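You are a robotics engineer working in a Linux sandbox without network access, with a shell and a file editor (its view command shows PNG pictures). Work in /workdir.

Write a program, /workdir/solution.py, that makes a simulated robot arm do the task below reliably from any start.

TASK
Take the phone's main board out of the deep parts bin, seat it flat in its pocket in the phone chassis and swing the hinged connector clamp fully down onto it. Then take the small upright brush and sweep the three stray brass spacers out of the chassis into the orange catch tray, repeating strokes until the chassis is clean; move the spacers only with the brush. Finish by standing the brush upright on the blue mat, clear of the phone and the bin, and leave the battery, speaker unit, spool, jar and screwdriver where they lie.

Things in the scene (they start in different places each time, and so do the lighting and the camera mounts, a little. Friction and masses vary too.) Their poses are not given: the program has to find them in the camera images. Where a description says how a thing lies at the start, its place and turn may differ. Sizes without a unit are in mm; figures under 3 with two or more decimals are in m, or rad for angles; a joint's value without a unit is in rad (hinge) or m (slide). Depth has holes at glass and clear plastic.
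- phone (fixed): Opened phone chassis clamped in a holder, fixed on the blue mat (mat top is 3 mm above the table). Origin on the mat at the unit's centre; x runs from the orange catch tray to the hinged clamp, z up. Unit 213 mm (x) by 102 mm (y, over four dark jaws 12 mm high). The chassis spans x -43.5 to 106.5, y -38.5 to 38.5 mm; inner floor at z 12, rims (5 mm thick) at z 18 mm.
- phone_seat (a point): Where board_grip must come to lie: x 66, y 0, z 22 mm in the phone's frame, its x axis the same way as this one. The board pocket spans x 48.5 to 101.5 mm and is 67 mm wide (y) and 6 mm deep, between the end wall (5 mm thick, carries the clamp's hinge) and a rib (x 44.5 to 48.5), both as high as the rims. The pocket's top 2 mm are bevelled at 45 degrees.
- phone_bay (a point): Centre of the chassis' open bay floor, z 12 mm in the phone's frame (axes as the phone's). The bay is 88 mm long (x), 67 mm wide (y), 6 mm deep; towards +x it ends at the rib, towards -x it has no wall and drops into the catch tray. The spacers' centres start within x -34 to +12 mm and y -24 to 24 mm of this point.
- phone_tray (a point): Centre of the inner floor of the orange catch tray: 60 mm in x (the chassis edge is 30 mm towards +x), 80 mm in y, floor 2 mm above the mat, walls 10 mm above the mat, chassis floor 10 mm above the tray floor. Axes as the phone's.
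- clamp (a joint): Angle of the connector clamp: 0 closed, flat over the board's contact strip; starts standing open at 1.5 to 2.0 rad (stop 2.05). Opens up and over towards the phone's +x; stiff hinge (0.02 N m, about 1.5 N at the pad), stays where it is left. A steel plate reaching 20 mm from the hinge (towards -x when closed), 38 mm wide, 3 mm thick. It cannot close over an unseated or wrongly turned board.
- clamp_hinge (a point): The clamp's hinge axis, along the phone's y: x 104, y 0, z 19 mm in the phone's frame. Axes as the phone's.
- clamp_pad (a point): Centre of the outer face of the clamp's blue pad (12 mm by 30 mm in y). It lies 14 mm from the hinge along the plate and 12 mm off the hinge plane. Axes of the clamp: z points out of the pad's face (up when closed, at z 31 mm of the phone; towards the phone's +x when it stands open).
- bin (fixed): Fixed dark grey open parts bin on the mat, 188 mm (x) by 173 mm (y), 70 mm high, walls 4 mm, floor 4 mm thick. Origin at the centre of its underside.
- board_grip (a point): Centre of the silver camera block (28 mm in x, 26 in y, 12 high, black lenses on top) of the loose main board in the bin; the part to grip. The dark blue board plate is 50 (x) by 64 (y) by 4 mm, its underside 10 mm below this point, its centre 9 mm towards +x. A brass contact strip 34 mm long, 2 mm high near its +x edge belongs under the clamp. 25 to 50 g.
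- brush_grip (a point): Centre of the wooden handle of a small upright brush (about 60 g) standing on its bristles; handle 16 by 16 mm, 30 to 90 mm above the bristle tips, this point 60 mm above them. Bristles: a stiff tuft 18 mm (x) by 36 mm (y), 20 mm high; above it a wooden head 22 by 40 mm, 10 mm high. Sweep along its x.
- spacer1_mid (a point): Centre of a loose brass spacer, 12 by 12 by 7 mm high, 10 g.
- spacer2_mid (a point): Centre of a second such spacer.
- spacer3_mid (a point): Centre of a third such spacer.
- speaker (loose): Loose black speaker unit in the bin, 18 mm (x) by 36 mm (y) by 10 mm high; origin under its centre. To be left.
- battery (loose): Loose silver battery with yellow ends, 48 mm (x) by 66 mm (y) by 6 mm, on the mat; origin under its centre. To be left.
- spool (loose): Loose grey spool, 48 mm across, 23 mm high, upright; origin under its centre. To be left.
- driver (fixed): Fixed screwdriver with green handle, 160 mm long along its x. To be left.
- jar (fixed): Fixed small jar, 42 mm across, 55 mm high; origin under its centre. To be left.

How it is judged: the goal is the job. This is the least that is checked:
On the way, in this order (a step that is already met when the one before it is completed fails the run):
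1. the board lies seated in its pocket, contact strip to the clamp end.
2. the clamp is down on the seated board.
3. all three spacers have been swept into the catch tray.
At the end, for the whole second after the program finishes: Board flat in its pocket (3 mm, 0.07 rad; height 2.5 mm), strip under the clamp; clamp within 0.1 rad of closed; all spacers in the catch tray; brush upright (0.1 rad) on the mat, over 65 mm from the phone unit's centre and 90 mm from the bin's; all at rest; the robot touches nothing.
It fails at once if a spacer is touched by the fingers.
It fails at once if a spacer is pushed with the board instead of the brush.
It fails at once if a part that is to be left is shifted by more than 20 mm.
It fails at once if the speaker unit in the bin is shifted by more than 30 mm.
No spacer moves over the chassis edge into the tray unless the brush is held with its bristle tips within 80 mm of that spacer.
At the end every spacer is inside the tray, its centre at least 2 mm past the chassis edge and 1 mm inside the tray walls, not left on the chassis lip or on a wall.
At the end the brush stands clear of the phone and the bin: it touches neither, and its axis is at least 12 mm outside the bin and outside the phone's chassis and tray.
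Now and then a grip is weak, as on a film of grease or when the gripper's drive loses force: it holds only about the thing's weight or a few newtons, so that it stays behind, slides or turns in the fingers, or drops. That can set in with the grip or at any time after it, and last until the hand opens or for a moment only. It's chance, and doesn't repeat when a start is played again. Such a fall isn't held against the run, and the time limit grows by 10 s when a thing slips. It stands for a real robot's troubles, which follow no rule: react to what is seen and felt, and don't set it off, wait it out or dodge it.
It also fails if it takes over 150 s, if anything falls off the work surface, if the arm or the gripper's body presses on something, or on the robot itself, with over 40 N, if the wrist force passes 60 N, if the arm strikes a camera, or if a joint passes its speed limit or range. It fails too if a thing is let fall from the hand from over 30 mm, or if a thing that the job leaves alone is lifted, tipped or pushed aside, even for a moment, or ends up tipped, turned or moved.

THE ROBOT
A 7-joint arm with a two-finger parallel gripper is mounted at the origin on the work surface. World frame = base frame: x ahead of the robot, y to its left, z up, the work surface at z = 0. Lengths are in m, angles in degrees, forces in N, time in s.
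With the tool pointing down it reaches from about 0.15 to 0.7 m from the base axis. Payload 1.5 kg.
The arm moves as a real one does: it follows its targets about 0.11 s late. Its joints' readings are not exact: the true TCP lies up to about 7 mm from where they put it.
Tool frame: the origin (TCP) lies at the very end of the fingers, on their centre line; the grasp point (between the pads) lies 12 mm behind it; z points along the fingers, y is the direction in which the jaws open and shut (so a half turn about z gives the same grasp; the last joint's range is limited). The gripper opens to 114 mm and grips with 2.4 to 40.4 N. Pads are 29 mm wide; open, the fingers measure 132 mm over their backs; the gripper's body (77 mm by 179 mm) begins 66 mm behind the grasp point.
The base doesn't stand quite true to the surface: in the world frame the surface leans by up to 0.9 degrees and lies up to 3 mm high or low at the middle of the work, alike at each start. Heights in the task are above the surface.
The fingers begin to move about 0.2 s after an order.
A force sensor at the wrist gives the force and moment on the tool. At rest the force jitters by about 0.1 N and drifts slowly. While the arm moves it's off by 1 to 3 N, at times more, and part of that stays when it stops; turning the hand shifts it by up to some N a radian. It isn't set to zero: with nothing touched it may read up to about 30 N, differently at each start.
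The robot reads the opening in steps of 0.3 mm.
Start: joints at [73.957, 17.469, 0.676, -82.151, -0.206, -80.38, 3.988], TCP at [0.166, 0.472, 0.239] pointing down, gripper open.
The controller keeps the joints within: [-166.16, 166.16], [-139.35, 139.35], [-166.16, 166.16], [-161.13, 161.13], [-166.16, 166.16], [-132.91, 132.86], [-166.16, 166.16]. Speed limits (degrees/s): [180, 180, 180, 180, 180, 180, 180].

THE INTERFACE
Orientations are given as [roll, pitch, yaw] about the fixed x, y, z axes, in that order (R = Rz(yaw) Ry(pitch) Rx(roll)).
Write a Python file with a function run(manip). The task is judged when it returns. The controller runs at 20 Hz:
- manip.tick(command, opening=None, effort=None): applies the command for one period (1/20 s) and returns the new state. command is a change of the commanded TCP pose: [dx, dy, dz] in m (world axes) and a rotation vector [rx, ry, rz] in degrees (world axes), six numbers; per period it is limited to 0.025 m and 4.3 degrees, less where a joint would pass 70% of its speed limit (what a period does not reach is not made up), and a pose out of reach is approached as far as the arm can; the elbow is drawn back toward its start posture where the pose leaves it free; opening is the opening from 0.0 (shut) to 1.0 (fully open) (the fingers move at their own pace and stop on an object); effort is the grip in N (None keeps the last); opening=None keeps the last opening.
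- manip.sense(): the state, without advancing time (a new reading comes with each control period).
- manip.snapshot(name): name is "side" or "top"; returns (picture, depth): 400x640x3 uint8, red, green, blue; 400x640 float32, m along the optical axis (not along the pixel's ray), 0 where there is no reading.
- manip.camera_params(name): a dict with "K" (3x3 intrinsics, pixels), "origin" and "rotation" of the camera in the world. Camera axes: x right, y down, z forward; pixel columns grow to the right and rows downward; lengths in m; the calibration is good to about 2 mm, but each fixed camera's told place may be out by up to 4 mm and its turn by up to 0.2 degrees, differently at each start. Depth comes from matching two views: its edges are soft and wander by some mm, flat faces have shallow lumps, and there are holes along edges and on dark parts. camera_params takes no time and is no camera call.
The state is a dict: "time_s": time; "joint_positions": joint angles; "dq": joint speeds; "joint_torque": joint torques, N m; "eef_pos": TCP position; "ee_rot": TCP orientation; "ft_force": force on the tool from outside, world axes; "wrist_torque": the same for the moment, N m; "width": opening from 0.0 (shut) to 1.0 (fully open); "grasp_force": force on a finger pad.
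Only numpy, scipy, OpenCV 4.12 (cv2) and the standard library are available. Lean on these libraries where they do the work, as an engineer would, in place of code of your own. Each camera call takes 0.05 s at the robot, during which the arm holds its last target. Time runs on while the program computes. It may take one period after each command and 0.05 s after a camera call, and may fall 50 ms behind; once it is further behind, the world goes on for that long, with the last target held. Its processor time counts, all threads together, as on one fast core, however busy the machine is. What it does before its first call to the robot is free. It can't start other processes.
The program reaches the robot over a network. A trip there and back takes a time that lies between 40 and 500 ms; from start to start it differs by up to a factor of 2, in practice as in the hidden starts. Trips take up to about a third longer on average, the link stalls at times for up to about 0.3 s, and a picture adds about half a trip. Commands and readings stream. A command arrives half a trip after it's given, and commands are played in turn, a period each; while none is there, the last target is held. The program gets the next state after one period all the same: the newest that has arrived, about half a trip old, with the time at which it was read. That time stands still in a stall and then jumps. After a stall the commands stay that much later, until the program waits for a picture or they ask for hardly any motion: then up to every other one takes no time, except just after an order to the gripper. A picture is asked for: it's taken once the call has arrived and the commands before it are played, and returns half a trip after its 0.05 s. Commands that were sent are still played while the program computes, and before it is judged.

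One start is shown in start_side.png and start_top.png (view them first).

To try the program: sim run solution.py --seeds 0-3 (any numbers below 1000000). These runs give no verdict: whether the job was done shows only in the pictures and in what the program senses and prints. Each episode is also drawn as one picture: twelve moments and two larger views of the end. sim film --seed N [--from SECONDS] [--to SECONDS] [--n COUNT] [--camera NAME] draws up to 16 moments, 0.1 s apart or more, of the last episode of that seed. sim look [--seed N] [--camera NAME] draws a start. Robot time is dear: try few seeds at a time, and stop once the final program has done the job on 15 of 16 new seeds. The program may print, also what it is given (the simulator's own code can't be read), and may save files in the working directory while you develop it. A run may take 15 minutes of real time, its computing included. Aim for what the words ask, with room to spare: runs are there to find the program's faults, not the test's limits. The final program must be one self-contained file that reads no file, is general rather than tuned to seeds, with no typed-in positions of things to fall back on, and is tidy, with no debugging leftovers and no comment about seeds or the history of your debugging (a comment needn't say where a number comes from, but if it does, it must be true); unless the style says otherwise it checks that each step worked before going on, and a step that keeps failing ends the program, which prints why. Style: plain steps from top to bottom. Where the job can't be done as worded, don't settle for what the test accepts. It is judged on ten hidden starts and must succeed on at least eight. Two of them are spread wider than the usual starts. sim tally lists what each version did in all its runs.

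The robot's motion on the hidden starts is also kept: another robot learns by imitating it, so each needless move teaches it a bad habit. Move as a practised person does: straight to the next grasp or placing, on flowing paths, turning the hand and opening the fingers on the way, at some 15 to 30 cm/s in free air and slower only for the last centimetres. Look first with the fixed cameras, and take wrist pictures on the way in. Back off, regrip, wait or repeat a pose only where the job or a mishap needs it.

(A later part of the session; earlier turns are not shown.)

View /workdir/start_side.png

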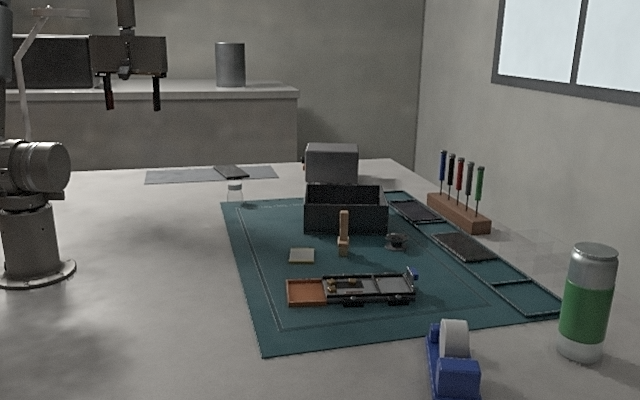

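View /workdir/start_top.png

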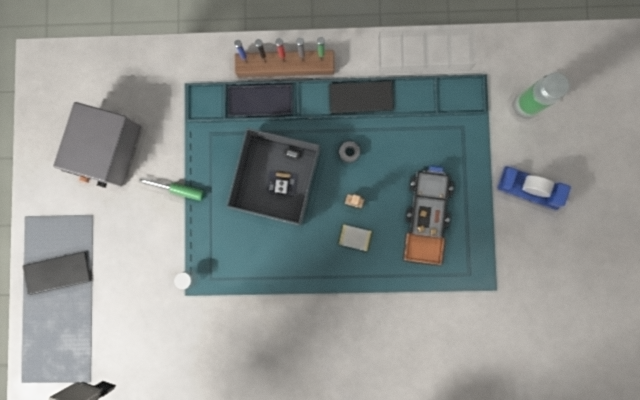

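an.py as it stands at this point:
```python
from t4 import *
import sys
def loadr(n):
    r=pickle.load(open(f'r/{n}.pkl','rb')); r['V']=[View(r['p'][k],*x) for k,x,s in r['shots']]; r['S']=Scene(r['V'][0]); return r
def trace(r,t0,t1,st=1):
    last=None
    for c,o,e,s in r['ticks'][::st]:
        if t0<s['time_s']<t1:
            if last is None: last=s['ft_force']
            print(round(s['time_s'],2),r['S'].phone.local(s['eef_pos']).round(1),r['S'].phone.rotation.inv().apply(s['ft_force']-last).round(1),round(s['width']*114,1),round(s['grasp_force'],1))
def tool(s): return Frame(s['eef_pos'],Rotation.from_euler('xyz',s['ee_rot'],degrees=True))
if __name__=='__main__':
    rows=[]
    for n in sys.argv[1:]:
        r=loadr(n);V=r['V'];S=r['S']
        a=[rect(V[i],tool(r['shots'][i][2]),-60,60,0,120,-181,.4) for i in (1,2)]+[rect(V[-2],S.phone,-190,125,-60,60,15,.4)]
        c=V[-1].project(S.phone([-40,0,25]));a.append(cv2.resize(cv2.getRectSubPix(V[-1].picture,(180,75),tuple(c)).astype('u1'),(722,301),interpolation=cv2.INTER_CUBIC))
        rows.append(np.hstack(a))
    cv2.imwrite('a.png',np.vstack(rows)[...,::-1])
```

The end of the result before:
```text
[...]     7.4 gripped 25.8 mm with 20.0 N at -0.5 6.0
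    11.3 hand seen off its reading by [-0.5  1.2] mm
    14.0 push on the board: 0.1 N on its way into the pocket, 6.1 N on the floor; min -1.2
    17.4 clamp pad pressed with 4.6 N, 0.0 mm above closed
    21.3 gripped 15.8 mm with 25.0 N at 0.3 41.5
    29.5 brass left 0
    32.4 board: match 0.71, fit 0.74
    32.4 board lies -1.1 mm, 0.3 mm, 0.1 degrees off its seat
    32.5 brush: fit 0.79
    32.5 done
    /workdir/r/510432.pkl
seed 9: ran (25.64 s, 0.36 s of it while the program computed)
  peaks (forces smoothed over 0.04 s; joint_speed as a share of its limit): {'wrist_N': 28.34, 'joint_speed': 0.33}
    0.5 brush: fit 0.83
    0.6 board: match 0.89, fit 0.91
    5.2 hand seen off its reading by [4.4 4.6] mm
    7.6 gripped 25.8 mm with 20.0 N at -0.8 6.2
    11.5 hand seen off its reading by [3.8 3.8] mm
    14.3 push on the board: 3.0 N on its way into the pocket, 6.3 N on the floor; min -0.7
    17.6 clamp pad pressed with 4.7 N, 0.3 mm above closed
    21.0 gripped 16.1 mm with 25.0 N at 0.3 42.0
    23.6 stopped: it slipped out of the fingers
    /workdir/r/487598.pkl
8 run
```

```bash
cd /workdir; python3 -c "
from an import *
r=loadr(476703);trace(r,13,16.2,2);print();trace(r,23.8,25.5,2);print();trace(r,28,34,2)
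V=r['V'];S=r['S']
print(S.phone.yaw)
a=[rect(V[i],tool(r['shots'][i][2]),-60,60,0,120,-181,.4) for i in (1,2,4,5)]+[rect(V[3],S.phone,0,125,-60,60,15,.4)]
r=loadr(488370);V=r['V']
a+=[rect(V[i],tool(r['shots'][i][2]),-60,60,0,120,-181,.4) for i in (1,2)]
cv2.imwrite('a.png',np.hstack(a)[...,::-1])
r=loadr(487598);print();trace(r,20.5,26,2)
"; sim film --seed 7 --from 27 --to 34 --n 12; sim film --seed 9 --from 21 --to 25.5 --n 12
```

View /workdir/a.png

```text
13.07 [62.6 -3.6 52.6] [0. 0. 0.] 25.8 20.0
13.17 [62.7 -3.8 52.5] [-0.1  0.1  0.3] 25.8 8.0
13.27 [62.7 -3.8 52.4] [ 0.  -0.2 -0. ] 25.8 8.0
13.37 [63.  -3.9 51.3] [-0.1 -0.6  0.3] 25.8 8.0
13.47 [63.8 -3.9 48.7] [ 0.1 -0.3 -0.1] 25.8 8.0
13.57 [64.9 -3.6 44.5] [ 0.  -0.5 -0.1] 25.8 8.0
13.67 [65.8 -3.  39.8] [-0.1 -0.7 -0.5] 25.8 8.0
13.76 [66.4 -2.5 36. ] [ 0.3 -0.7 -0.2] 25.8 8.0
13.85 [66.8 -2.3 33. ] [-0.1 -0.  -0.3] 25.8 8.0
13.97 [67.4 -2.1 30.3] [ 0.1 -0.1 -0.5] 25.8 8.0
14.05 [67.9 -1.9 29. ] [-0.1 -0.3 -0.1] 25.8 8.0
14.17 [68.5 -1.5 27.7] [-0.1 -0.5  0.3] 25.8 8.0
14.27 [69.  -1.3 26.7] [-0.5 -0.2  0. ] 25.8 8.0
14.36 [69.5 -1.  25.8] [-0.1 -0.5 -0.1] 25.8 8.0
14.47 [69.5 -1.  24.5] [-0.1  0.2  2.9] 25.8 8.0
14.56 [69.5 -1.  24.3] [0.1 0.3 4.1] 25.8 8.0
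14.65 [69.7 -0.9 23.7] [-0.2  0.4  6.3] 25.8 8.1
14.72 [69.7 -0.7 22.9] [-0.   0.7  6.7] 26.1 8.2
14.87 [69.7 -0.4 21.5] [-0.1  0.8  7.6] 26.3 8.3
14.97 [69.7 -0.4 21.3] [-0.1  0.5  8. ] 26.3 9.1
15.06 [69.7 -0.4 21.3] [-0.1  0.7  7.8] 26.3 9.1
15.16 [69.7 -0.4 21.3] [-0.   0.6  8.1] 26.3 9.1
15.22 [69.7 -0.4 21.3] [0.1 0.7 8. ] 26.3 9.2
15.35 [69.7 -0.4 21.3] [0.1 0.6 8.1] 26.3 9.2
15.41 [69.7 -0.4 21.3] [-0.2  0.6  8.2] 26.3 9.2
15.57 [70.2  2.8 21.2] [-0.5  3.  10.5] 35.5 5.6
15.66 [70.2  3.3 21.3] [-0.1  3.  10.4] 37.6 5.6
15.75 [70.2  3.4 21.3] [ 0.3  2.8 10. ] 37.8 5.6
15.85 [70.2  3.4 21.3] [0.4 2.9 9.9] 38.1 5.5
15.95 [70.2  3.4 21.3] [ 0.4  2.8 10.1] 38.1 5.5
16.07 [70.2  3.4 21.3] [0.4 2.8 9.9] 38.1 5.5
16.16 [70.2  3.5 21.3] [0.4 2.8 9.9] 38.1 5.5

23.89 [68.6 -9.6 27.1] [0. 0. 0.] 41.9 0.0
23.97 [68.7 -9.7 25. ] [-0.1  0.1 -0.2] 41.9 0.0
24.1 [ 68.8 -10.   22.9] [-0.2 -0.3  0.8] 41.9 0.4
24.15 [ 68.7 -10.1  22.6] [-0.3 -0.2  1.4] 41.9 0.6
24.29 [ 68.8 -10.3  22.2] [-0.4  0.2  3.2] 41.9 1.4
24.34 [ 68.8 -10.3  22.2] [-0.4  0.1  3.4] 41.9 1.7
24.47 [ 68.8 -10.3  22.1] [-0.7 -0.1  4.7] 41.9 2.3
24.59 [ 68.8 -10.3  22.1] [-0.8  0.1  5.6] 41.9 2.8
24.68 [ 69.1 -11.8  22. ] [-1.3 -1.1  5. ] 38.3 2.4
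24.78 [ 70.5 -10.9  22.1] [-0.5  0.9  8.1] 27.1 7.5
24.9 [ 70.6 -10.7  22.1] [ 0.2 -0.3  5.5] 25.8 25.0
24.99 [ 70.6 -10.7  22.1] [-0.1  0.5  7.2] 25.8 25.3
25.09 [ 70.6 -10.7  22.1] [ 0.2 -0.3  6.5] 25.8 25.2
25.18 [ 70.6 -10.7  22.1] [-0.1 -0.   6.7] 25.8 25.2
25.3 [ 70.6 -10.7  22.1] [ 0.  -0.1  6.9] 25.8 25.3
25.4 [ 70.6 -10.7  22.1] [0.2 0.  7. ] 25.8 25.3
25.44 [ 70.6 -10.7  22.1] [0.1 0.2 6.9] 25.8 25.3

28.09 [66.9 -0.8 56. ] [0. 0. 0.] 25.8 11.1
28.2 [66.8 -0.8 55.6] [ 0.1 -0.2 -0.3] 25.8 11.1
28.24 [66.7 -0.9 55.3] [0.  0.2 0. ] 25.8 11.1
28.39 [67.3 -0.7 51.7] [0.2 0.1 0.2] 25.8 11.1
28.48 [67.7 -0.6 48. ] [ 0.1 -0.5 -0.1] 25.8 11.1
28.53 [68.  -0.4 45.2] [-0.2 -0.3 -0.1] 25.8 11.1
28.71 [69.3  0.1 38.1] [ 0.1 -0.5 -0.7] 25.8 11.1
28.79 [70.   0.2 35.6] [ 0.4  0.1 -0.2] 25.8 11.1
28.89 [70.7  0.1 33.4] [ 0.1 -0.  -0.1] 25.8 11.1
29.01 [71.  -0.2 31.5] [ 0.1 -0.5 -0.3] 25.8 11.1
29.08 [71.1 -0.3 30.5] [0.4 0.2 0.2] 25.8 11.1
29.2 [71.2 -0.5 28.8] [ 0.2  0.4 -0.2] 25.8 11.1
29.28 [71.2 -0.6 27.7] [ 0.1 -0.1 -0.1] 25.8 11.1
29.39 [71.2 -0.6 26.1] [ 0.6 -0.1  0.2] 25.8 11.1
29.48 [71.2 -0.6 25. ] [0.2 0.2 0.2] 25.8 11.1
29.6 [71.3 -0.7 23.2] [-0.  -0.3  0.3] 25.8 11.1
29.69 [71.3 -0.7 22.2] [-0.1  0.2  1.8] 25.8 11.7
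29.8 [71.3 -0.7 22.1] [ 0.  -0.2  2.7] 25.8 11.9
29.9 [71.3 -0.7 22.1] [-0.1  0.1  3.7] 25.8 12.3
30.0 [71.3 -0.7 22.1] [0.  0.1 4.9] 25.8 12.5
30.1 [71.3 -0.7 22. ] [-0.7  0.5  5.8] 25.8 12.9
30.2 [71.3 -0.7 22. ] [-0.7  0.3  6. ] 25.8 12.9
30.29 [71.3 -0.7 22. ] [-0.7  0.1  6.1] 25.8 12.9
30.41 [71.7  1.5 21.2] [-0.7  2.2  7. ] 31.9 3.4
30.48 [71.7  2.3 21.3] [-1.1  2.7  8.5] 36.5 4.2
30.59 [71.7  2.1 21.4] [-0.9  2.9  8.2] 37.8 4.2
30.69 [71.7  2.2 21.4] [-1.2  3.1  8.5] 38.1 4.3
30.8 [71.7  2.2 21.4] [-1.3  3.   8.5] 38.1 4.4
30.9 [71.7  2.2 21.4] [-1.2  3.2  8.5] 38.1 4.4
31.01 [71.6  1.7 21.4] [-0.1  2.6  6.9] 38.1 3.7
31.08 [70.8 -0.2 21.7] [1.6 0.5 1.9] 38.1 1.2
31.2 [66.6 -3.9 26.5] [-1.9 -1.  -0.9] 38.1 0.0
31.29 [74.2 -2.5 36.7] [-0.3  0.7 -0.4] 35.5 0.0
31.4 [87.1 -1.3 49. ] [-0.4  0.6  2. ] 24.8 0.0
31.5 [103.6  -1.3  52.5] [-0.2  0.5  0.6] 13.8 0.0
31.56 [114.7  -1.3  53. ] [0.4 0.3 0. ] 7.2 0.0
31.69 [138.   -2.3  51.3] [-0.1 -0.2  0.7] 0.5 0.0
31.78 [148.1  -5.7  47.5] [ 0.9 -1.1  0.5] 0.5 0.0
31.9 [150.4  -4.5  40.3] [ 0.2  0.1 -0.9] 0.5 0.0
31.96 [150.4  -3.7  37.6] [ 0.3  0.3 -0.4] 0.5 0.0
32.1 [147.7  -2.2  29.9] [-0.2 -0.2  0.6] 0.5 0.0
32.2 [142.2  -1.   25.8] [ 0.  -0.4 -0.7] 0.5 0.0
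32.3 [1.383e+02 1.000e-01 2.760e+01] [ 0.3  0.5 -0.2] 0.5 0.0
32.4 [135.1   1.2  30.8] [ 1.2 -0.8 -0.8] 0.5 0.4
32.48 [132.7   1.3  33.3] [ 1.5  1.  -0.4] 0.5 0.4
32.59 [129.6   0.4  36.2] [ 1.2  0.2 -1. ] 0.5 0.4
32.71 [125.7  -0.6  38.2] [1.2 0.7 0. ] 0.5 0.4
32.79 [122.7  -0.9  38.7] [ 1.6 -0.   0. ] 0.5 0.4
32.89 [118.7  -1.2  38.5] [1.2 0.7 0. ] 0.5 0.4
32.99 [115.   -1.3  37.5] [1.5 0.5 0.5] 0.5 0.4
33.11 [112.3  -1.3  36.2] [2.3 0.4 1.4] 0.5 0.9
33.19 [111.7  -1.3  35.9] [3.  0.2 2.2] 0.5 1.4
33.3 [111.3  -1.3  35.5] [3.8 0.9 4.1] 0.5 2.5
33.38 [111.   -1.3  35.3] [4.4 1.2 5.7] 0.5 3.2
-6.741164345486162

20.52 [ -22.  -157.2   42.5] [0. 0. 0.] 38.1 0.0
20.62 [ -22.  -157.1   42.5] [ 0.1  0.2 -0.1] 38.1 0.0
20.74 [ -22.1 -156.8   42.4] [0.1 0.3 0.1] 30.1 0.0
20.82 [ -22.1 -156.6   42.4] [ 0.1  0.2 -0.2] 21.2 0.0
20.86 [ -22.1 -156.5   42.4] [0.1 0.4 0. ] 17.4 0.0
21.03 [ -22.1 -156.5   42.4] [ 0.2 -0.  -0.1] 16.1 25.0
21.12 [ -22.1 -156.5   42.4] [ 0.3  0.  -0. ] 15.8 2.8
21.24 [ -22.2 -156.5   42.4] [ 0.2  0.1 -0.1] 15.8 1.8
21.31 [ -22.3 -156.5   42.4] [ 0.1 -0.  -0. ] 15.8 1.7
21.41 [ -22.3 -156.5   42.4] [ 0.3  0.2 -0.1] 15.8 1.7
21.53 [ -22.8 -156.5   42.4] [ 0.1  0.1 -0.2] 15.8 1.7
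21.62 [ -24.3 -156.6   42.4] [ 0.   0.4 -0.3] 15.8 1.7
21.73 [ -26.1 -156.5   44.2] [ 0.1  0.1 -1.2] 15.8 1.7
21.82 [ -24.8 -156.3   52.7] [0.7 0.1 0.4] 15.8 1.7
21.94 [ -23.  -155.5   65.7] [ 0.1 -0.2 -0.1] 15.8 1.7
22.03 [ -20.9 -152.3   74.4] [ 0.1 -1.2  0.9] 15.8 1.7
22.12 [ -18.5 -144.2   79.8] [ 0.3 -1.  -1.3] 15.8 25.0
22.23 [ -12.5 -128.4   84.5] [ 0.3 -0.2 -1. ] 15.8 25.0
22.31 [  -5.8 -112.9   85.5] [-0.8  0.8 -0.8] 15.8 25.0
22.44 [  3.6 -87.5  85.7] [ 0.6 -0.1 -0.4] 15.8 25.0
22.52 [  9.3 -71.8  85.7] [ 0.7  0.4 -0.6] 15.8 25.0
22.63 [ 14.1 -64.6  86.2] [-2.  -5.6  0.1] 15.8 25.3
22.73 [ 21.4 -52.4  85.6] [-1.8 -7.4  1.9] 16.6 26.8
22.84 [ 26.8 -40.   82.9] [-1.  -7.2  4.3] 17.6 28.1
22.93 [ 29.6 -30.9  79.8] [-1.4 -3.9  9.2] 17.9 29.1
23.04 [ 32.7 -29.8  79.1] [-3.4 -5.2 24.6] 17.9 32.4
23.12 [ 35.  -28.5  78.6] [-3.4 -5.2 28.8] 17.9 33.8
23.21 [ 37.3 -26.1  77.9] [-2.9 -2.4 26.9] 18.1 34.6
23.33 [ 38.6 -22.9  76.8] [-1.4 -1.6 26.8] 18.4 36.3
23.43 [ 35.2 -20.2  75.7] [ 0.5  0.1 26.3] 18.4 37.9
23.52 [ 31.1 -18.3  75. ] [ 3.3 -0.2 23.2] 18.4 36.2
23.63 [  1.5 -13.3  63.3] [-7.3 -0.6 -0.4] 5.1 0.0
picture: /workdir/pics/part_0_7.png
picture: /workdir/pics/part_1_9.png
```

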